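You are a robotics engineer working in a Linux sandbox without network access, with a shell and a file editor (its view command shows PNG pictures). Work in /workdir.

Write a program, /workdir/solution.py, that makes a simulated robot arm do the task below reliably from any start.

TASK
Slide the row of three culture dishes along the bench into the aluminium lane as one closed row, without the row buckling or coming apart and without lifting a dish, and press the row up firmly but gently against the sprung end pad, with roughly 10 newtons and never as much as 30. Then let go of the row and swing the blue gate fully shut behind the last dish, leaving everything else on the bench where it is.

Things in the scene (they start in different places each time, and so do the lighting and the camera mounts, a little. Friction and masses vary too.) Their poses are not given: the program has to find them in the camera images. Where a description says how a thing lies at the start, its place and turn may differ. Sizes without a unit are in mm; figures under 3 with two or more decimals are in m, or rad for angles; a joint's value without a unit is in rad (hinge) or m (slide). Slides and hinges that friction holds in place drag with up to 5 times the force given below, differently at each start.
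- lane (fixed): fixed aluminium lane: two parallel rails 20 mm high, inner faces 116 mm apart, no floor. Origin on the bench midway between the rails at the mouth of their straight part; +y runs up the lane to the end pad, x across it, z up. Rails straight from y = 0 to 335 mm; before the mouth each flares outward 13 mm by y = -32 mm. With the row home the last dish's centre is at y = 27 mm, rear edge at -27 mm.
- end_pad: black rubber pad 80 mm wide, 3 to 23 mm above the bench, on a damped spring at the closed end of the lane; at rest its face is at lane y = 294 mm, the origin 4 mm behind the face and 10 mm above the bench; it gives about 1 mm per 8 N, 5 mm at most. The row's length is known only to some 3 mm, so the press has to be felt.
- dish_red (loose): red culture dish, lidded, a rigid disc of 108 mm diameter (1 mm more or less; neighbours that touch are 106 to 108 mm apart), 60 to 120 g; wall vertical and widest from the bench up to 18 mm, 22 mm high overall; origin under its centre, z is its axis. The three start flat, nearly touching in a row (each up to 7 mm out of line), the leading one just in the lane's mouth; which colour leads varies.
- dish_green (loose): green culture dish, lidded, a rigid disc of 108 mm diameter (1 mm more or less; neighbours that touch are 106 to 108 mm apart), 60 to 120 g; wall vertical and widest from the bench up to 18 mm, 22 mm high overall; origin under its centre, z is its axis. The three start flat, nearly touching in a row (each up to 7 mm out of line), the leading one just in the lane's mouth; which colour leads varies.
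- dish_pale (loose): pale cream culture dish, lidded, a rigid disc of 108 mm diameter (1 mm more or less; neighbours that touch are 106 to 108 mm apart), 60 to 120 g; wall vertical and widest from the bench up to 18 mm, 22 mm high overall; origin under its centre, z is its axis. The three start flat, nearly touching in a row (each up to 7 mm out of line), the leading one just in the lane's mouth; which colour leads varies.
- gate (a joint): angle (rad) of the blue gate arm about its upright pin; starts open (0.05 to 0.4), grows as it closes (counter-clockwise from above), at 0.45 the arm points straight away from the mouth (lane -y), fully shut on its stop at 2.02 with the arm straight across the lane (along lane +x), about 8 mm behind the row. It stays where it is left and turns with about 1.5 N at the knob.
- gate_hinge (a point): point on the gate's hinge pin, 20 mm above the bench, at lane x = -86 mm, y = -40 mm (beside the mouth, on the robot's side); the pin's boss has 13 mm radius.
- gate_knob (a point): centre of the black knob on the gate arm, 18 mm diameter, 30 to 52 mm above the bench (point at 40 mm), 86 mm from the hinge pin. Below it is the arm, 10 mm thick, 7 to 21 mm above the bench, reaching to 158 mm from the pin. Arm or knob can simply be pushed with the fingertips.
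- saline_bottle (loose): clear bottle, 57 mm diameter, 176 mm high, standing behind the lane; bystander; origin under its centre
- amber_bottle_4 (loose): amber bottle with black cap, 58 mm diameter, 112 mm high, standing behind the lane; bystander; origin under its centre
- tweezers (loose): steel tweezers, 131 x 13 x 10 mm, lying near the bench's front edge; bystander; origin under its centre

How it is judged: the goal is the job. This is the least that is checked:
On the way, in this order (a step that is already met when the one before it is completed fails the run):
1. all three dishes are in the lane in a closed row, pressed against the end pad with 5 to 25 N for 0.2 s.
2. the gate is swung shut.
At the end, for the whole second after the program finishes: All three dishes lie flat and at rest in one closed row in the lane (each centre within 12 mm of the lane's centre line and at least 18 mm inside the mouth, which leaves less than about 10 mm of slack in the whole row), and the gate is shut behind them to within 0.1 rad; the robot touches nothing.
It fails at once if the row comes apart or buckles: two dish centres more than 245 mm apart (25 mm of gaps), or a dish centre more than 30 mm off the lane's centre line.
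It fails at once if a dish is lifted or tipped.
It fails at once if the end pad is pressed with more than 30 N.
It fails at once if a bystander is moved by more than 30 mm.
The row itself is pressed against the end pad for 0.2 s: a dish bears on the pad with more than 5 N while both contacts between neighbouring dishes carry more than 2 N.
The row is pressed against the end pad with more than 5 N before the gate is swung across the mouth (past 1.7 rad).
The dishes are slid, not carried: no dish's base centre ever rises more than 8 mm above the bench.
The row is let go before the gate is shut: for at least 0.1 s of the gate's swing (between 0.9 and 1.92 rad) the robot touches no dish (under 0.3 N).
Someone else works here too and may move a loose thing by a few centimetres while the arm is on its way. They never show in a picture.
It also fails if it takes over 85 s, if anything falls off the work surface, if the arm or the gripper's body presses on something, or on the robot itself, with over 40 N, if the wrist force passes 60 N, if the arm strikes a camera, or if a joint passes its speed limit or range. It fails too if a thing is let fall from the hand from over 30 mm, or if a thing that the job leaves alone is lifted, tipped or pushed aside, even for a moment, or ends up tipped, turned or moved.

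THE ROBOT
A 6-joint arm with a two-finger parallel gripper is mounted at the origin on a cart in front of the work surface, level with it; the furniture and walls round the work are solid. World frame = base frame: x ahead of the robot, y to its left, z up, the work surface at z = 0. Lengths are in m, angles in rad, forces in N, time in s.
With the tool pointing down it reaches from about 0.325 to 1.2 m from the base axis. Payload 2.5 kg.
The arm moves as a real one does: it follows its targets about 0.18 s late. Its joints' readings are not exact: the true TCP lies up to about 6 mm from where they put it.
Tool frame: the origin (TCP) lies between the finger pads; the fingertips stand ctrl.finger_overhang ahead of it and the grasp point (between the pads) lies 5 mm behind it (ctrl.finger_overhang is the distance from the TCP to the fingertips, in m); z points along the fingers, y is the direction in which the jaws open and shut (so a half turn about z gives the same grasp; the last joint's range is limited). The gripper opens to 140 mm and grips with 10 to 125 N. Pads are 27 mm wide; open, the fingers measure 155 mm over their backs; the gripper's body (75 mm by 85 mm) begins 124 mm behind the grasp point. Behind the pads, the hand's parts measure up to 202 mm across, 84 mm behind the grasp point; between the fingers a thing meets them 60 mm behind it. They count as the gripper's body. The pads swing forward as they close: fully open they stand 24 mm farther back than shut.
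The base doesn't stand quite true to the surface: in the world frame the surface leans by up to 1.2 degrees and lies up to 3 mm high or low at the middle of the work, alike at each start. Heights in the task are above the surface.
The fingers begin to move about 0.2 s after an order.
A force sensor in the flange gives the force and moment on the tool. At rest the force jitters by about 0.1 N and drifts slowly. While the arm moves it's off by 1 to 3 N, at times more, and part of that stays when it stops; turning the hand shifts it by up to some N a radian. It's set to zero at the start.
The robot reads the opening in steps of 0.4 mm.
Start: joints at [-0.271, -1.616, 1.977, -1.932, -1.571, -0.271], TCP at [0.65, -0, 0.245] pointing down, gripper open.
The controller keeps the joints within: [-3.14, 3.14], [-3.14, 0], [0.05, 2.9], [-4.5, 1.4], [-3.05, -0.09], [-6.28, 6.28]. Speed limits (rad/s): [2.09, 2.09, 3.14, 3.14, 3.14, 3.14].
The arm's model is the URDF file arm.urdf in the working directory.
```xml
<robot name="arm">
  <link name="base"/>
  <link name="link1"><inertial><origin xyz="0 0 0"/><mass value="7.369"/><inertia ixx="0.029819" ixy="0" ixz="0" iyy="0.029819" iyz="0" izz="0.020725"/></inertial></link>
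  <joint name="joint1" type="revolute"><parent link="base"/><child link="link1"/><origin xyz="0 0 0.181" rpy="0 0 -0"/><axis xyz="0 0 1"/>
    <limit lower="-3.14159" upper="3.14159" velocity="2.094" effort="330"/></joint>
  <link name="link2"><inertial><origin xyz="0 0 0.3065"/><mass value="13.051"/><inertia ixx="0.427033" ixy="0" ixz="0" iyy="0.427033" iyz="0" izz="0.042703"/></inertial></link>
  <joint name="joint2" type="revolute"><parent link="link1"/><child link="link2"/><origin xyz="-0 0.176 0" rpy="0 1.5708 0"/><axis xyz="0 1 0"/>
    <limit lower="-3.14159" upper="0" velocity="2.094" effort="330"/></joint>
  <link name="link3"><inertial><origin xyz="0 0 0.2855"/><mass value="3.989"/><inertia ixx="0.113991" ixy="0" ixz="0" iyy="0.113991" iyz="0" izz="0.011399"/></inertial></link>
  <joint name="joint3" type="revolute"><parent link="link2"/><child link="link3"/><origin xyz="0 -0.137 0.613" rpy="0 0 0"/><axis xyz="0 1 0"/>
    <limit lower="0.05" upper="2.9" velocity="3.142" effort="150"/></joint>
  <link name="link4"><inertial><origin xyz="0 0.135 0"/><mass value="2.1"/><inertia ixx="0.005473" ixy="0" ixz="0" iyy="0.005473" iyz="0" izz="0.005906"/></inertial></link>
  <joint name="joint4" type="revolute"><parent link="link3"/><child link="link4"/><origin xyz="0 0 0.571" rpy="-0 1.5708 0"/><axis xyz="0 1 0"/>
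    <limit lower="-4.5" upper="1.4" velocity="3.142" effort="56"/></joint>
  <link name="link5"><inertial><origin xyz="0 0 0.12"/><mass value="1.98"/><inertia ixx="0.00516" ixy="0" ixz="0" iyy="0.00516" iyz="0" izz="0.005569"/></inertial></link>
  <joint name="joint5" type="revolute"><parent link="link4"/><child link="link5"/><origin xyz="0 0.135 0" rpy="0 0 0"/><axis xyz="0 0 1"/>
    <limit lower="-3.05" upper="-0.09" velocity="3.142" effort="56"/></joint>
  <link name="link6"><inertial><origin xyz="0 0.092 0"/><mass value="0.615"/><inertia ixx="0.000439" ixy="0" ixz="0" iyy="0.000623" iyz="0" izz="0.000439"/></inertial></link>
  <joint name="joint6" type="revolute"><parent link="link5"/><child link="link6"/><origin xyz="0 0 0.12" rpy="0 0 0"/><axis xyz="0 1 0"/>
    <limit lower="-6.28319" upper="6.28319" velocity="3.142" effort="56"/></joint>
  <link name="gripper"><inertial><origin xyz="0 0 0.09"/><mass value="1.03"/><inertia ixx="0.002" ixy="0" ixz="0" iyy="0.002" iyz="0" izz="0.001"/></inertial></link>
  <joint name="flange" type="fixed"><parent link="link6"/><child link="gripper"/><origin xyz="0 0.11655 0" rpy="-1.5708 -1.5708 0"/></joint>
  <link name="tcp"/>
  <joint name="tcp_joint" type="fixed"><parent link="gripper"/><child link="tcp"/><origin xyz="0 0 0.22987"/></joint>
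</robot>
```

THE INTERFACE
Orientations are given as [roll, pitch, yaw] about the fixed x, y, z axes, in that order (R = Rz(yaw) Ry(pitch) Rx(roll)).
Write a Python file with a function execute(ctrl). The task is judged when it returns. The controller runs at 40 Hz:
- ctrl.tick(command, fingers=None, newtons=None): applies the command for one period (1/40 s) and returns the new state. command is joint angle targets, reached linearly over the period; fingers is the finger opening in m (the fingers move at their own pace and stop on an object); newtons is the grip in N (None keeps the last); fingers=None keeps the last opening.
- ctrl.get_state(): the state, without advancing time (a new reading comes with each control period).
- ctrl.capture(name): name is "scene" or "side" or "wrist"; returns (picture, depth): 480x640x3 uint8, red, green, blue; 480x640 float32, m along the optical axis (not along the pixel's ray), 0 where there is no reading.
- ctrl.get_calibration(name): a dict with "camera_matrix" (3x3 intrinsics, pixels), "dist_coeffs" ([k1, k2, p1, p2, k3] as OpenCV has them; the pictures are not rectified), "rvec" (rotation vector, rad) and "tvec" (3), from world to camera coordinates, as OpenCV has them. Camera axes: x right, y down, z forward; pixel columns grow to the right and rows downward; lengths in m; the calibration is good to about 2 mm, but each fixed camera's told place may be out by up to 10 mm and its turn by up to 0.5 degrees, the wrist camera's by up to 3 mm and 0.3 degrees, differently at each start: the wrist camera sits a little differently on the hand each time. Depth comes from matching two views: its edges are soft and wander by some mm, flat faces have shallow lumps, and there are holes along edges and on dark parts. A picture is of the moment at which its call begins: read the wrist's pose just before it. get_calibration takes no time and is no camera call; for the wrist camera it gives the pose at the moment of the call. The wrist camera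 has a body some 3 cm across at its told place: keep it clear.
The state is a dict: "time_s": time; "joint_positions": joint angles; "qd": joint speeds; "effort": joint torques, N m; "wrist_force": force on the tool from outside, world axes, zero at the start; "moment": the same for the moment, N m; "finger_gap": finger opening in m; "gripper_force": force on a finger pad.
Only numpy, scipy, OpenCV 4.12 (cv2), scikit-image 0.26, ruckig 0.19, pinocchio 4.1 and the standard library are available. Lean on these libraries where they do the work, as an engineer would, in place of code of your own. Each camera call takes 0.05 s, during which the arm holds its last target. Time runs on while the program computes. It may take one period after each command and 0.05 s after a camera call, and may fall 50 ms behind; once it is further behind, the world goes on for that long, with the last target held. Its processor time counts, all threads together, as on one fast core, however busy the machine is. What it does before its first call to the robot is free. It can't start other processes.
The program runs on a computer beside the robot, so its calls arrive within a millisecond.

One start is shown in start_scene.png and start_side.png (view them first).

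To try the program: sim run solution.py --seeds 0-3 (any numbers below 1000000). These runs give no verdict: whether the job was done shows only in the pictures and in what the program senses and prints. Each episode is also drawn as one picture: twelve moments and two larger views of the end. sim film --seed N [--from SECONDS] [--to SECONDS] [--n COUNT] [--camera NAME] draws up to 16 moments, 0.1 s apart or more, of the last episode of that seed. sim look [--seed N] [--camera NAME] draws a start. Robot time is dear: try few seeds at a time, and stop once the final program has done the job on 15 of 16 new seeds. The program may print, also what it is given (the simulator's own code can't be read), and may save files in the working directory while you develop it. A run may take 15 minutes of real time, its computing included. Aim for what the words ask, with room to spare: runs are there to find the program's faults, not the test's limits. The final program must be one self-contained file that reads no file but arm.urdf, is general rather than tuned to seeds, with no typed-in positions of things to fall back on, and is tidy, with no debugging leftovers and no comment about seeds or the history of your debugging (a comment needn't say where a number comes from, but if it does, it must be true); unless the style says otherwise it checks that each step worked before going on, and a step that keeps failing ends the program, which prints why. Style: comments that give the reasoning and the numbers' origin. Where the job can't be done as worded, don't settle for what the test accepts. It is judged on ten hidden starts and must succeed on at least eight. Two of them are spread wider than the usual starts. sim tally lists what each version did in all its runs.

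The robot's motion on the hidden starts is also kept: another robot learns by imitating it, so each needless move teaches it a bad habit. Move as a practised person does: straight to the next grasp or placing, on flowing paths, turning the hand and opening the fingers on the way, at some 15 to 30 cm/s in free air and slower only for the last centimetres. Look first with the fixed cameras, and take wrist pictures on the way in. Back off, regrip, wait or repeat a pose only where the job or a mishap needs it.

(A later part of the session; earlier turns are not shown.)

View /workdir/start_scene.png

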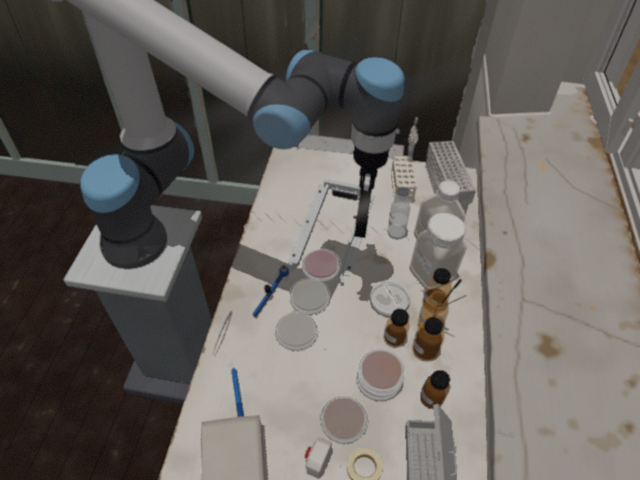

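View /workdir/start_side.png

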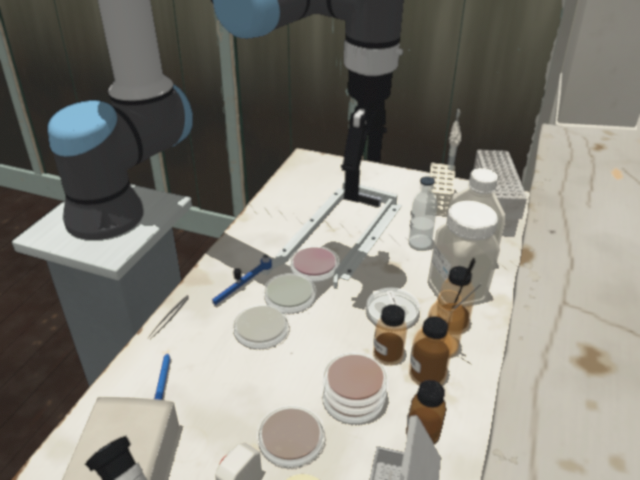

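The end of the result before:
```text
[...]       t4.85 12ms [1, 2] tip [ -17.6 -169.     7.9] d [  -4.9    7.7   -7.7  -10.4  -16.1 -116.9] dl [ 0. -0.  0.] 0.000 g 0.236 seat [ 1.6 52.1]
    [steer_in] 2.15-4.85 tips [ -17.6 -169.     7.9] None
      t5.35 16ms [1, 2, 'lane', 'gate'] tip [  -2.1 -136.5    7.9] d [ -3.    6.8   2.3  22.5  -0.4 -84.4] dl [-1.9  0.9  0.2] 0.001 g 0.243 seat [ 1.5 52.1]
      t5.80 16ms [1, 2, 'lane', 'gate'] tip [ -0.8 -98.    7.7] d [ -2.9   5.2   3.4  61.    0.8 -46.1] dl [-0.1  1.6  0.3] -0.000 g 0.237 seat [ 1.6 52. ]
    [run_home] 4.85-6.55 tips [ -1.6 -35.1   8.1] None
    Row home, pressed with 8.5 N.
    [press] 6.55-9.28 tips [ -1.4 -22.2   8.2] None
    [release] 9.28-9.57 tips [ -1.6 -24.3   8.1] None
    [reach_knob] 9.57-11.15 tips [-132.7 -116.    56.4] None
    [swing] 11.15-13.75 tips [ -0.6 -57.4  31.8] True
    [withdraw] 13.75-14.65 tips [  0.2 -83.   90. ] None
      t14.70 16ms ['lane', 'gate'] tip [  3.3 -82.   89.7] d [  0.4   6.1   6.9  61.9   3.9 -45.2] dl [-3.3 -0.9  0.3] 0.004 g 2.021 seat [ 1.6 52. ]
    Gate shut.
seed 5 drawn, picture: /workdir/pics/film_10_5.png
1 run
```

View /workdir/pics/film_10_5.png

```bash
cd /workdir; cat > lg.py <<'E'
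import pickle,sys,numpy as np
L,V,f=pickle.load(open(f'data/r{sys.argv[1]}.pkl','rb'))
a,b,n=float(sys.argv[2]),float(sys.argv[3]),int(sys.argv[4])
for r in [r for r in L if a<=r[1]<=b][::n]:print(r[0][:6],f'{r[1]:.3f}',' '.join(f'{x:7.1f}' for x in r[2:]))
E
python lg.py 5 0 6 4; python lg.py 5 6 9.7 2; python lg.py 5 9.7 12.8 3;python lg.py 5 12.8 14.3 1
```

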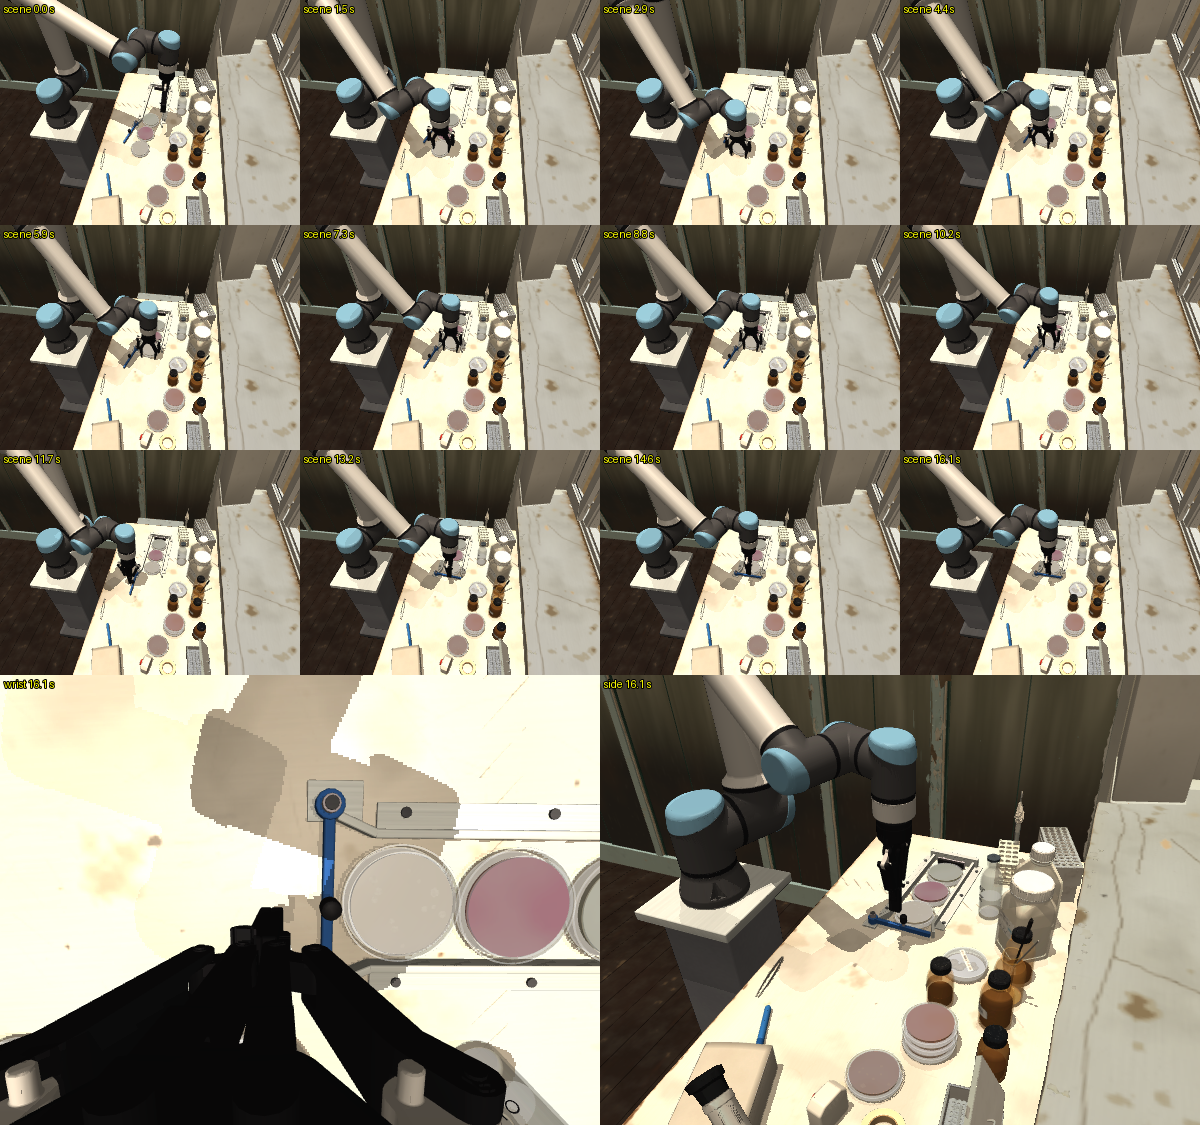

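```text
approa 0.125    79.9   -41.1   231.1    79.9   -41.1   231.2    -0.1    -0.2     0.3     0.0   140.1
approa 0.225    77.6   -43.7   228.6    79.9   -41.2   231.1     0.1     0.1     0.3     0.0   140.1
approa 0.325    70.2   -53.3   219.4    78.5   -42.9   229.6     0.5     0.6     0.7     0.1   136.1
approa 0.425    62.2   -69.8   205.0    73.9   -49.1   223.7     0.1     1.5     1.3     0.2   111.4
approa 0.525    54.5   -90.9   189.9    67.4   -61.3   213.0     0.2     1.2    -0.1     0.4    86.4
approa 0.625    46.9  -112.3   174.8    60.1   -78.7   199.4    -0.6    -0.3     0.7     0.6    76.0
approa 0.725    39.3  -133.6   159.7    52.7   -98.6   184.9    -0.8    -1.0     0.3     0.7    76.0
approa 0.825    31.7  -154.8   144.8    45.1  -119.4   170.0    -0.7    -0.5    -0.0     0.9    76.0
approa 0.975    23.6  -176.9   130.2    33.3  -151.4   148.3    -2.5    -1.9    -0.2     1.1    76.0
approa 1.075    16.3  -197.7   115.3    27.5  -167.5   136.9    -2.3    -1.8     1.1     1.3    76.0
approa 1.175     9.1  -218.3   100.5    21.3  -185.4   124.3    -1.3    -1.7     1.4     1.4    76.0
approa 1.275     2.0  -238.5    85.9    14.5  -204.9   110.2    -1.5    -2.5    -0.0     1.5    76.0
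approa 1.375    -5.2  -257.7    71.6     7.5  -224.9    95.8    -0.6    -3.5    -0.1     1.5    76.0
approa 1.475   -12.7  -272.1    58.4     0.3  -244.3    81.4    -0.7    -3.9    -0.3     1.5    76.0
approa 1.625   -18.9  -279.7    51.7   -10.5  -266.8    63.4    -1.2    -3.8    -0.9     1.5    76.0
approa 1.725   -20.0  -280.3    47.2   -15.4  -274.6    56.2    -1.5    -4.1    -0.2     1.5    76.0
approa 1.825   -20.1  -278.7    38.9   -18.2  -278.2    50.6    -1.2    -3.9    -0.3     1.5    76.0
approa 1.925   -20.3  -277.0    29.2   -19.3  -278.8    43.8    -1.5    -3.2     0.8     1.5    76.0
approa 2.025   -20.4  -275.3    19.4   -19.8  -277.8    35.2    -1.2    -3.3     0.9     1.5    76.0
approa 2.125   -20.5  -273.6    10.9   -20.1  -276.4    25.9    -1.1    -3.5     0.6     1.5    76.0
steer_ 2.225   -20.3  -271.4     8.0   -20.4  -274.7    17.2    -1.0    -3.5     0.0     1.5    76.0
steer_ 2.325   -20.1  -266.3     7.9   -20.4  -272.6    11.6    -1.5    -4.3    -0.3     1.5    76.0
steer_ 2.475   -20.1  -260.8     7.9   -20.3  -267.8     8.6    -1.2    -4.2     0.2     1.5    76.0
steer_ 2.625   -20.0  -255.3     8.0   -20.1  -261.5     8.1    -1.1    -3.7     0.6     1.5    76.0
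steer_ 2.725   -20.0  -249.8     8.0   -20.0  -257.7     8.0    -1.2    -4.2    -0.0     1.5    76.0
steer_ 2.875   -20.1  -244.3     7.9   -20.0  -251.1     8.0    -2.0    -4.3     0.4     1.5    76.0
steer_ 2.975   -20.5  -238.8     8.0   -20.0  -247.1     8.0    -0.4    -4.9     0.3     1.5    76.0
steer_ 3.125   -20.7  -233.3     7.9   -20.3  -240.5     7.9    -1.3    -4.7     0.7     1.5    76.0
steer_ 3.225   -20.9  -227.8     8.0   -20.5  -236.3     8.0    -1.1    -4.8     1.2     1.5    76.0
steer_ 3.375   -21.1  -222.3     7.9   -20.8  -229.9     8.0    -1.4    -4.6     0.5     1.5    76.0
steer_ 3.525   -21.2  -216.8     7.9   -21.0  -223.2     7.9    -1.2    -3.7    -0.0     1.5    76.0
steer_ 3.625   -21.3  -211.3     7.9   -21.1  -219.3     7.9    -1.8    -5.0     0.4     1.5    76.0
steer_ 3.775   -21.3  -205.8     7.9   -21.2  -212.5     8.0    -1.2    -4.6     0.1     1.5    76.0
steer_ 3.875   -21.4  -200.3     8.0   -21.2  -208.5     8.0    -1.1    -4.7     0.2     1.5    76.0
steer_ 4.025   -21.4  -194.8     7.9   -21.3  -202.0     7.9    -0.9    -4.7     0.7     1.5    76.0
steer_ 4.125   -21.4  -189.3     7.9   -21.3  -197.8     7.9    -1.2    -4.6     0.4     1.5    76.0
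steer_ 4.275   -21.2  -183.8     7.9   -21.3  -191.4     7.9    -1.5    -4.4     0.2     1.5    76.0
steer_ 4.425   -21.1  -178.3     7.9   -21.1  -184.7     7.9    -0.2    -4.1     0.7     1.5    76.0
steer_ 4.525   -19.2  -172.9     7.9   -21.0  -180.8     8.0    -1.7    -5.0     0.9     1.5    76.0
steer_ 4.675   -17.3  -167.4     7.9   -19.3  -174.1     7.9    -1.0    -4.3     0.3     1.5    76.0
steer_ 4.775   -14.5  -161.9     7.9   -18.0  -170.1     7.9    -2.1    -4.8     0.4     1.5    76.0
run_ho 4.925   -12.4  -155.8     7.9   -15.2  -163.6     7.9    -1.8    -4.2    -0.0     1.5    76.0
run_ho 5.025    -8.0  -146.4     8.0   -13.4  -158.9     8.0    -1.9    -4.2     0.3     1.5    76.0
run_ho 5.125    -3.0  -136.2     7.9   -10.2  -151.7     8.0    -1.3    -4.4     0.6     1.5    76.0
run_ho 5.225    -1.9  -126.2     8.0    -6.1  -142.8     8.0    -1.4    -4.6     0.7     1.5    76.0
run_ho 5.375     0.1  -117.1     7.8    -0.9  -129.3     7.9    -1.6    -3.2     0.4     1.5    76.0
run_ho 5.475    -0.7  -107.1     7.9    -0.2  -121.7     7.9    -1.0    -4.8    -0.1     1.5    76.0
run_ho 5.575    -1.1   -97.1     7.9    -0.3  -113.2     7.9    -0.6    -4.7     0.6     1.5    76.0
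run_ho 5.675    -1.4   -87.1     8.0    -0.7  -103.7     8.0    -1.3    -5.2     0.1     1.5    76.0
run_ho 5.825    -1.4   -78.7     7.7    -1.0   -90.9     7.7    -1.3    -3.8     1.5     1.5    76.0
run_ho 5.925    -1.5   -68.7     7.8    -1.2   -83.3     7.8    -1.4    -4.9     0.7     1.5    76.0
run_ho 6.000    -1.5   -61.2     7.9    -1.2   -77.0     7.8    -1.2    -5.1     0.8     1.5    76.0
run_ho 6.050    -1.6   -56.2     7.9    -1.3   -72.5     7.9    -0.5    -4.8     0.3     1.5    76.0
run_ho 6.100    -1.6   -51.2     7.9    -1.3   -67.8     7.9    -1.8    -4.3     0.7     1.5    76.0
run_ho 6.150    -1.6   -46.2     7.9    -1.3   -62.9     7.9    -1.4    -4.5     0.7     1.5    76.0
run_ho 6.200    -1.6   -41.8     8.0    -1.4   -58.0     7.9    -1.8    -4.9     0.5     1.5    76.0
run_ho 6.250    -1.7   -38.4     8.0    -1.4   -53.2     8.0    -1.1    -4.3     0.2     1.5    76.0
run_ho 6.300    -1.7   -36.1     8.0    -1.4   -48.6     8.0    -1.8    -4.2     0.5     1.5    76.0
run_ho 6.350    -1.7   -34.6     8.0    -1.5   -44.6     8.0    -0.8    -4.4     0.4     1.5    76.0
run_ho 6.400    -1.7   -33.6     8.0    -1.5   -41.3     8.0    -1.3    -3.7     0.3     1.5    76.0
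run_ho 6.450    -1.6   -32.8     8.0    -1.6   -38.6     8.0    -1.2    -4.1     0.3     1.5    76.0
run_ho 6.500    -1.6   -32.3     8.0    -1.6   -36.6     8.0    -0.6    -4.0     0.6     1.5    76.0
run_ho 6.550    -1.6   -31.9     8.0    -1.6   -35.1     8.1    -1.4    -4.4     0.8     1.5    76.0
press 6.600    -1.6   -31.5     8.0    -1.6   -34.0     8.1    -1.2    -4.2     0.4     1.5    76.0
press 6.650    -1.6   -31.2     8.0    -1.5   -33.2     8.1    -0.7    -4.4     0.5     1.5    76.0
press 6.700    -1.6   -30.8     8.0    -1.5   -32.5     8.1    -1.0    -4.3     0.9     1.5    76.0
press 6.750    -1.6   -30.5     8.0    -1.5   -32.0     8.1    -0.9    -5.2     0.7     1.5    76.0
press 6.800    -1.6   -30.1     8.0    -1.5   -31.5     8.1    -1.5    -4.8     0.7     1.5    76.0
press 6.850    -1.6   -29.8     8.0    -1.5   -31.1     8.1    -0.7    -4.4     0.5     1.5    76.0
press 6.900    -1.6   -29.4     8.0    -1.5   -30.7     8.1    -1.3    -4.5     0.6     1.5    76.0
press 6.950    -1.6   -29.1     8.0    -1.5   -30.3     8.1    -0.9    -4.2     0.7     1.5    76.0
press 7.000    -1.6   -28.7     8.0    -1.5   -30.0     8.1    -1.1    -4.4     0.6     1.5    76.0
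press 7.050    -1.6   -28.4     8.0    -1.5   -29.6     8.1    -1.4    -5.0     0.5     1.5    76.0
press 7.100    -1.6   -28.0     8.0    -1.5   -29.3     8.1    -1.0    -4.6     0.7     1.5    76.0
press 7.150    -1.6   -27.7     8.0    -1.5   -28.9     8.1    -1.4    -4.5     0.8     1.5    76.0
press 7.200    -1.6   -27.3     8.0    -1.5   -28.6     8.1    -1.5    -4.4     1.0     1.5    76.0
press 7.250    -1.6   -27.0     8.0    -1.5   -28.2     8.1    -1.3    -5.1     1.3     1.5    76.0
press 7.300    -1.6   -26.6     8.0    -1.5   -27.9     8.1    -1.2    -4.9     0.8     1.5    76.0
press 7.350    -1.6   -26.3     8.0    -1.5   -27.5     8.1    -1.3    -4.5     0.7     1.5    76.0
press 7.400    -1.6   -25.9     8.0    -1.5   -27.2     8.1    -1.2    -4.9     1.1     1.5    76.0
press 7.450    -1.6   -25.6     8.0    -1.5   -26.8     8.1    -1.7    -4.9     0.6     1.5    76.0
press 7.500    -1.6   -25.2     8.0    -1.5   -26.5     8.1    -1.0    -4.8     0.8     1.5    76.0
press 7.550    -1.6   -24.9     8.0    -1.5   -26.1     8.1    -1.6    -4.5     0.5     1.5    76.0
press 7.600    -1.6   -24.5     8.0    -1.5   -25.8     8.1    -1.3    -4.6     0.2     1.5    76.0
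press 7.650    -1.6   -24.2     8.0    -1.5   -25.4     8.1    -1.4    -4.6     0.8     1.5    76.0
press 7.700    -1.6   -23.8     8.0    -1.5   -25.1     8.1    -1.3    -5.5     0.7     1.5    76.0
press 7.750    -1.6   -23.5     8.0    -1.5   -24.8     8.1    -1.2    -5.6     0.8     1.5    76.0
press 7.800    -1.6   -23.1     8.0    -1.5   -24.5     8.1    -1.8    -6.4     1.2     1.5    76.0
press 7.850    -1.6   -22.8     8.0    -1.5   -24.2     8.1    -1.4    -7.4     0.6     1.5    76.0
press 7.900    -1.6   -22.4     8.0    -1.5   -23.9     8.1    -1.4    -7.8     1.0     1.5    76.0
press 7.950    -1.6   -22.2     8.0    -1.4   -23.6     8.1    -1.5    -9.0     0.7     1.5    76.0
press 8.000    -1.6   -22.2     8.0    -1.4   -23.4     8.2    -1.3    -9.7     0.7     1.5    76.0
press 8.050    -1.6   -22.2     8.0    -1.4   -23.2     8.2    -1.4   -10.5     0.5     1.5    76.0
press 8.100    -1.6   -22.2     8.0    -1.4   -23.0     8.2    -1.3   -10.5     0.6     1.5    76.0
press 8.150    -1.6   -22.2     8.0    -1.4   -22.9     8.2    -1.3   -11.2     0.7     1.5    76.0
press 8.200    -1.6   -22.1     8.0    -1.4   -22.9     8.2    -1.7   -11.1     0.6     1.5    76.0
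press 8.250    -1.6   -22.1     8.0    -1.4   -22.8     8.2    -1.6   -11.2     0.8     1.5    76.0
press 8.300    -1.6   -22.0     8.0    -1.4   -22.8     8.2    -1.4   -11.6     0.9     1.5    76.0
press 8.350    -1.6   -21.9     8.0    -1.4   -22.7     8.2    -1.2   -11.7     0.5     1.5    76.0
press 8.400    -1.6   -21.9     8.0    -1.4   -22.7     8.2    -1.3   -11.8     0.5     1.5    76.0
press 8.450    -1.6   -21.9     8.0    -1.4   -22.7     8.2    -1.3   -12.0     0.8     1.5    76.0
press 8.500    -1.6   -21.8     8.0    -1.4   -22.6     8.2    -1.3   -12.0     0.6     1.5    76.0
press 8.550    -1.6   -21.8     8.0    -1.4   -22.6     8.2    -1.4   -12.3     0.6     1.5    76.0
press 8.600    -1.6   -21.7     8.0    -1.4   -22.6     8.2    -1.5   -12.1     0.5     1.5    76.0
press 8.650    -1.6   -21.7     8.0    -1.4   -22.5     8.2    -1.3   -12.2     0.7     1.5    76.0
press 8.700    -1.6   -21.6     8.0    -1.4   -22.5     8.2    -1.1   -12.2     0.5     1.5    76.0
press 8.750    -1.6   -21.6     8.0    -1.4   -22.4     8.2    -1.0   -12.8     0.5     1.5    76.0
press 8.800    -1.6   -21.6     8.0    -1.4   -22.4     8.2    -1.1   -12.9     0.5     1.5    76.0
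press 8.850    -1.6   -21.5     8.0    -1.4   -22.4     8.2    -1.2   -13.5     0.7     1.5    76.0
press 8.900    -1.6   -21.5     8.0    -1.4   -22.3     8.2    -1.4   -13.2     0.6     1.5    76.0
press 8.950    -1.6   -21.5     8.0    -1.4   -22.3     8.2    -1.7   -13.0     0.8     1.5    76.0
press 9.000    -1.6   -21.4     8.0    -1.4   -22.3     8.2    -1.1   -13.3     0.2     1.5    76.0
press 9.050    -1.6   -21.4     8.0    -1.4   -22.3     8.2    -1.3   -13.3     0.3     1.5    76.0
press 9.100    -1.6   -21.4     8.0    -1.4   -22.2     8.2    -1.6   -13.8     0.6     1.5    76.0
press 9.150    -1.6   -21.4     8.0    -1.4   -22.2     8.2    -1.6   -13.6     0.7     1.5    76.0
press 9.200    -1.6   -21.4     8.0    -1.4   -22.2     8.2    -1.1   -13.7     0.5     1.5    76.0
press 9.250    -1.6   -21.3     8.0    -1.4   -22.2     8.2    -1.3   -13.5     0.6     1.5    76.0
releas 9.300    -1.7   -21.3     8.0    -1.4   -22.2     8.2    -1.3   -13.8     0.7     1.5    76.0
releas 9.350    -1.7   -21.8     8.0    -1.4   -22.2     8.2    -1.2   -13.7     0.8     1.5    76.0
releas 9.400    -1.7   -23.2     8.0    -1.4   -22.3     8.2    -0.9   -13.0     0.2     1.5    76.0
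releas 9.450    -1.7   -24.7     8.0    -1.4   -22.5     8.2    -1.6   -11.4     0.1     1.5    76.0
releas 9.500    -1.7   -26.2     8.0    -1.5   -23.0     8.2    -1.3    -9.5     0.3     1.5    76.0
releas 9.550    -1.7   -27.7     8.0    -1.5   -23.8     8.2    -1.5    -6.1     0.6     1.5    76.0
reach_ 9.600    -1.8   -29.2     8.0    -1.6   -24.8     8.1    -0.8    -4.4     1.1     1.5    76.0
reach_ 9.650    -1.8   -30.3     8.6    -1.7   -26.0     8.1    -0.8    -3.4     0.5     1.5    76.0
reach_ 9.700    -1.9   -31.4    10.6    -1.7   -27.2     8.1    -1.0    -3.1    -0.2     1.5    76.0
reach_ 9.700    -1.9   -31.4    10.6    -1.7   -27.2     8.1    -1.0    -3.1    -0.2     1.5    76.0
reach_ 9.775    -1.9   -33.0    16.8    -1.9   -29.1     9.0    -1.4    -3.5    -0.6     1.5    76.0
reach_ 9.850    -1.8   -34.7    27.0    -2.1   -30.8    11.9    -1.3    -3.4    -0.6     1.5    76.0
reach_ 9.925    -1.7   -36.5    40.3    -2.1   -32.6    17.8    -1.1    -2.8    -1.1     1.5    76.0
reach_ 10.000    -2.1   -38.9    48.8    -2.0   -34.3    22.0    -1.7    -3.3    -0.7     1.5    76.0
reach_ 10.075    -5.4   -44.2    59.4    -1.9   -36.4    33.4    -1.3    -3.6    -0.2     1.5    76.0
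reach_ 10.150   -12.6   -51.1    66.1    -2.9   -39.6    45.1    -0.4    -2.7     0.4     1.4    72.0
reach_ 10.225   -23.8   -58.2    68.9    -6.4   -44.5    55.0    -0.0    -2.9    -0.2     1.4    53.7
reach_ 10.300   -38.8   -65.6    69.7   -13.3   -50.6    62.0    -0.4    -2.8    -0.4     1.3    35.0
reach_ 10.375   -55.2   -73.1    70.3   -23.7   -57.4    66.2    -0.7    -3.2     0.4     1.3    16.3
reach_ 10.450   -71.6   -80.6    70.9   -37.1   -64.6    68.6    -1.3    -2.1     0.3     1.3     0.8
reach_ 10.525   -87.8   -88.0    71.5   -52.1   -72.0    70.0    -1.7    -3.1     0.6     1.3     0.0
reach_ 10.600  -103.5   -95.3    72.1   -67.8   -79.4    71.0    -1.6    -2.6     0.0     1.3     0.0
reach_ 10.675  -116.8  -102.5    72.6   -83.6   -86.9    71.8    -1.8    -2.6     0.0     1.3     0.0
reach_ 10.750  -126.3  -109.3    73.1   -98.6   -94.1    72.4    -1.6    -2.3     0.0     1.3     0.0
reach_ 10.825  -131.9  -114.6    72.2  -111.3  -101.1    72.8    -1.8    -2.4    -0.0     1.3     0.0
reach_ 10.900  -134.0  -116.3    67.7  -121.0  -107.3    72.7    -3.0    -3.4     0.5     1.3     0.0
reach_ 10.975  -134.1  -116.5    59.3  -127.3  -111.8    70.9    -1.9    -2.8     1.0     1.3     0.0
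reach_ 11.050  -134.2  -116.7    48.8  -130.7  -114.4    66.4    -1.3    -3.0     1.6     1.3     0.0
reach_ 11.125  -134.2  -116.9    39.6  -132.3  -115.7    59.2    -1.3    -3.1     0.3     1.3     0.0
swing 11.200  -134.0  -117.4    33.9  -133.2  -116.4    50.6    -1.2    -2.8     0.1     1.3     0.0
swing 11.275  -131.3  -119.7    32.0  -133.6  -116.9    43.0    -1.2    -2.2    -0.7     1.3     0.0
swing 11.350  -124.8  -123.0    31.9  -133.0  -117.8    37.4    -1.9    -2.4    -0.5     1.3     0.0
swing 11.425  -116.0  -125.2    31.9  -130.0  -119.8    34.4    -2.8    -2.7     0.4     1.4     0.0
swing 11.500  -107.1  -126.9    31.9  -124.3  -122.1    33.1    -2.7    -2.8    -0.6     1.5     0.0
swing 11.575   -98.2  -128.1    32.0  -117.3  -124.3    32.5    -8.7    -5.3     5.6     1.6    -0.0
swing 11.650   -89.1  -128.6    32.0  -109.2  -126.3    32.2    -7.9    -8.0     4.5     1.7    -0.0
swing 11.725   -80.1  -128.4    32.0  -100.6  -127.7    32.1    -8.8    -9.5     2.5     1.8    -0.0
swing 11.800   -71.2  -127.2    32.0   -91.8  -128.4    32.1    -8.4   -10.7     2.1     1.9    -0.0
swing 11.875   -62.4  -125.2    32.0   -82.9  -128.2    32.0    -6.6   -10.5     2.3     2.0    -0.0
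swing 11.950   -53.9  -122.4    32.0   -74.0  -127.2    32.0    -7.2    -8.1     1.6     2.1    -0.0
swing 12.025   -45.7  -118.7    32.0   -65.3  -125.3    31.9    -7.4    -6.2     3.5     2.2    -0.0
swing 12.100   -38.0  -114.2    32.0   -56.9  -122.5    31.9    -7.6    -3.8     4.6     2.3    -0.0
swing 12.175   -30.7  -108.9    32.0   -48.8  -119.0    31.8    -7.2    -5.8     2.8     2.4    -0.0
swing 12.250   -24.0  -102.9    32.0   -41.1  -114.7    31.7    -7.2    -5.7     1.8     2.5    -0.0
swing 12.325   -17.9   -96.2    32.0   -33.8  -109.6    31.6    -8.5    -6.1     1.7     2.6    -0.0
swing 12.400   -12.5   -89.0    32.0   -27.1  -103.9    31.6    -6.8    -7.7     1.5     2.7    -0.0
swing 12.475    -7.9   -81.3    32.0   -20.9   -97.5    31.5    -6.1    -7.6     0.3     2.8    -0.0
swing 12.550    -4.4   -73.8    32.0   -15.3   -90.6    31.6    -5.8    -9.7    -1.4     2.9    -0.0
swing 12.625    -2.6   -68.5    32.0   -10.5   -83.4    31.7    -4.6   -10.0    -0.4     3.0    -0.0
swing 12.700    -1.8   -65.3    32.0    -7.0   -76.8    31.7    -3.7    -9.3    -0.6     3.0    -0.0
swing 12.775    -1.4   -63.4    32.0    -4.7   -71.5    31.7    -2.9   -10.1     0.5     3.0    -0.0
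swing 12.800    -1.3   -63.0    32.0    -4.1   -70.1    31.7    -2.4   -10.0    -0.2     3.0    -0.0
swing 12.825    -1.3   -62.6    32.0    -3.7   -68.9    31.7    -2.6    -9.8    -0.8     3.0    -0.0
swing 12.850    -1.2   -62.2    32.0    -3.3   -67.8    31.7    -2.3    -9.8    -0.5     3.0    -0.0
swing 12.875    -1.1   -62.0    32.0    -3.0   -66.8    31.7    -2.5    -9.5    -1.0     3.0    -0.0
swing 12.900    -1.1   -61.7    32.0    -2.7   -66.0    31.7    -2.7    -9.7    -1.1     3.0    -0.0
swing 12.925    -1.0   -61.5    32.0    -2.5   -65.2    31.7    -1.9   -10.0    -0.3     3.0    -0.0
swing 12.950    -1.0   -61.3    32.0    -2.3   -64.6    31.7    -2.3   -10.1    -1.0     3.0    -0.0
swing 12.975    -1.0   -61.1    32.0    -2.1   -64.0    31.7    -2.2   -10.1    -0.9     3.0    -0.0
swing 13.000    -0.9   -61.0    32.0    -2.0   -63.5    31.7    -2.2   -10.3    -0.9     3.0    -0.0
swing 13.025    -0.9   -60.8    32.0    -1.9   -63.1    31.7    -2.6    -9.9    -0.8     3.0    -0.0
swing 13.050    -0.9   -60.6    32.0    -1.8   -62.7    31.7    -2.1    -9.8    -0.8     3.0    -0.0
swing 13.075    -0.8   -60.4    32.0    -1.7   -62.4    31.7    -1.9    -9.9    -0.4     3.0    -0.0
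swing 13.100    -0.8   -60.3    32.0    -1.6   -62.1    31.7    -2.4    -9.7    -0.8     3.0    -0.0
swing 13.125    -0.8   -60.1    32.0    -1.6   -61.8    31.7    -2.3   -10.0    -1.2     3.0    -0.0
swing 13.150    -0.7   -59.9    32.0    -1.5   -61.6    31.7    -2.5   -10.1    -0.9     3.0    -0.0
swing 13.175    -0.7   -59.8    32.0    -1.4   -61.4    31.8    -2.1   -10.7    -1.1     3.0    -0.0
swing 13.200    -0.6   -59.6    32.0    -1.4   -61.2    31.8    -1.8   -10.0    -1.2     3.0    -0.0
swing 13.225    -0.6   -59.4    32.0    -1.4   -61.0    31.8    -2.0   -10.2    -0.8     3.0    -0.0
swing 13.250    -0.6   -59.2    32.0    -1.3   -60.8    31.7    -2.1   -10.4    -0.8     3.0    -0.0
swing 13.275    -0.5   -59.1    32.0    -1.3   -60.6    31.8    -1.7   -10.5    -0.7     3.0    -0.0
swing 13.300    -0.5   -58.9    32.0    -1.2   -60.4    31.8    -1.9   -10.3    -0.7     3.0    -0.0
swing 13.325    -0.5   -58.7    32.0    -1.2   -60.2    31.8    -1.5   -10.5    -1.1     3.0    -0.0
swing 13.350    -0.4   -58.6    32.0    -1.1   -60.0    31.8    -1.7   -10.0    -0.7     3.0    -0.0
swing 13.375    -0.4   -58.4    32.0    -1.1   -59.9    31.8    -1.9   -10.1    -0.8     3.1    -0.0
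swing 13.400    -0.3   -58.2    32.0    -1.0   -59.7    31.8    -1.9   -10.2    -0.7     3.1    -0.0
swing 13.425    -0.3   -58.0    32.0    -1.0   -59.5    31.8    -1.7   -10.5    -0.8     3.1    -0.0
swing 13.450    -0.3   -57.9    32.0    -1.0   -59.3    31.8    -1.8   -10.3    -0.6     3.1    -0.0
swing 13.475    -0.2   -57.7    32.0    -0.9   -59.2    31.8    -1.7   -10.3    -0.1     3.1    -0.0
swing 13.500    -0.2   -57.5    32.0    -0.9   -59.0    31.8    -1.9   -10.5    -0.5     3.1    -0.0
swing 13.525    -0.2   -57.4    32.0    -0.9   -58.8    31.8    -2.0   -10.4    -0.5     3.1    -0.0
swing 13.550    -0.1   -57.2    32.0    -0.8   -58.6    31.8    -2.1   -10.2    -0.6     3.1    -0.0
swing 13.575    -0.1   -57.0    32.0    -0.8   -58.5    31.8    -2.1   -10.5    -0.7     3.1    -0.0
swing 13.600    -0.1   -56.8    32.0    -0.7   -58.3    31.8    -2.0   -10.1    -0.4     3.1    -0.0
swing 13.625    -0.0   -56.7    32.0    -0.7   -58.1    31.8    -1.8   -10.7    -0.4     3.1    -0.0
swing 13.650     0.0   -56.5    32.0    -0.7   -58.0    31.8    -1.7   -10.4    -0.6     3.1    -0.0
swing 13.675     0.0   -56.3    32.0    -0.6   -57.8    31.8    -1.7   -10.6    -0.6     3.1    -0.0
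swing 13.700     0.1   -56.2    32.0    -0.6   -57.6    31.8    -2.2   -11.5    -1.0     3.1    -0.0
swing 13.725     0.1   -56.0    32.0    -0.6   -57.5    31.8    -2.6   -12.9    -0.6     3.1    -0.0
swing 13.750     0.1   -55.8    32.0    -0.6   -57.4    31.8    -2.6   -14.7    -0.6     3.1    -0.0
withdr 13.775     0.1   -55.7    32.0    -0.5   -57.3    31.8    -3.1   -15.7    -0.4     3.1    -0.0
withdr 13.800     0.1   -55.6    32.0    -0.5   -57.3    31.8    -3.5   -16.8    -0.7     3.1    -0.0
withdr 13.825    -0.0   -55.9    32.1    -0.5   -57.2    31.8    -3.7   -17.8    -1.1     3.1    -0.0
withdr 13.850    -0.1   -56.5    32.1    -0.5   -57.1    31.8    -3.8   -18.9    -1.1     3.1    -0.0
withdr 13.875    -0.1   -57.5    32.1    -0.5   -57.1    31.8    -3.5   -19.9    -1.6     3.1    -0.0
withdr 13.900    -0.1   -58.8    32.1    -0.5   -57.1    31.8    -2.9   -18.8    -2.0     3.1    -0.0
withdr 13.925    -0.1   -60.2    32.1    -0.5   -57.3    31.8    -2.5   -17.1    -1.9     3.1    -0.0
withdr 13.950    -0.1   -61.7    32.1    -0.5   -57.5    31.8    -1.7   -14.6    -1.8     3.1    -0.0
withdr 13.975    -0.2   -63.2    32.1    -0.5   -57.8    31.8    -1.1   -10.0    -1.6     3.1    -0.0
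withdr 14.000    -0.2   -64.6    32.2    -0.5   -58.2    31.8     1.5    -5.4    -0.0     3.1    -0.0
withdr 14.025    -0.2   -65.7    32.6    -0.3   -58.7    31.9     2.3    -4.7    -0.3     3.1    -0.0
withdr 14.050    -0.3   -66.7    33.4    -0.2   -59.6    32.0     2.5    -5.0    -0.5     3.1    -0.0
withdr 14.075    -0.3   -67.6    34.6    -0.2   -60.5    32.1     2.1    -5.1    -0.3     3.1    -0.0
withdr 14.100    -0.3   -68.5    36.2    -0.2   -61.5    32.2     1.5    -4.4    -0.5     3.1    -0.0
withdr 14.125    -0.4   -69.4    38.3    -0.3   -62.6    32.5     1.5    -4.6    -0.7     3.1    -0.0
withdr 14.150    -0.4   -70.3    40.8    -0.3   -63.6    33.0     1.8    -5.0    -0.6     3.1    -0.0
withdr 14.175    -0.4   -71.3    43.8    -0.4   -64.6    33.7     1.8    -4.1    -1.2     3.1    -0.0
withdr 14.200    -0.4   -72.2    47.2    -0.4   -65.6    34.6     2.2    -4.7    -1.4     3.1    -0.0
withdr 14.225    -0.4   -73.2    51.0    -0.5   -66.6    35.9     2.0    -4.3    -1.0     3.1    -0.0
withdr 14.250    -0.3   -74.2    55.3    -0.5   -67.6    37.5     2.8    -5.0    -1.7     3.1    -0.0
withdr 14.275    -0.3   -75.1    59.8    -0.5   -68.5    39.5     2.5    -5.1    -1.7     3.1    -0.0
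withdr 14.300    -0.3   -76.1    64.5    -0.5   -69.5    41.9     2.4    -4.8    -1.7     3.1    -0.0
```

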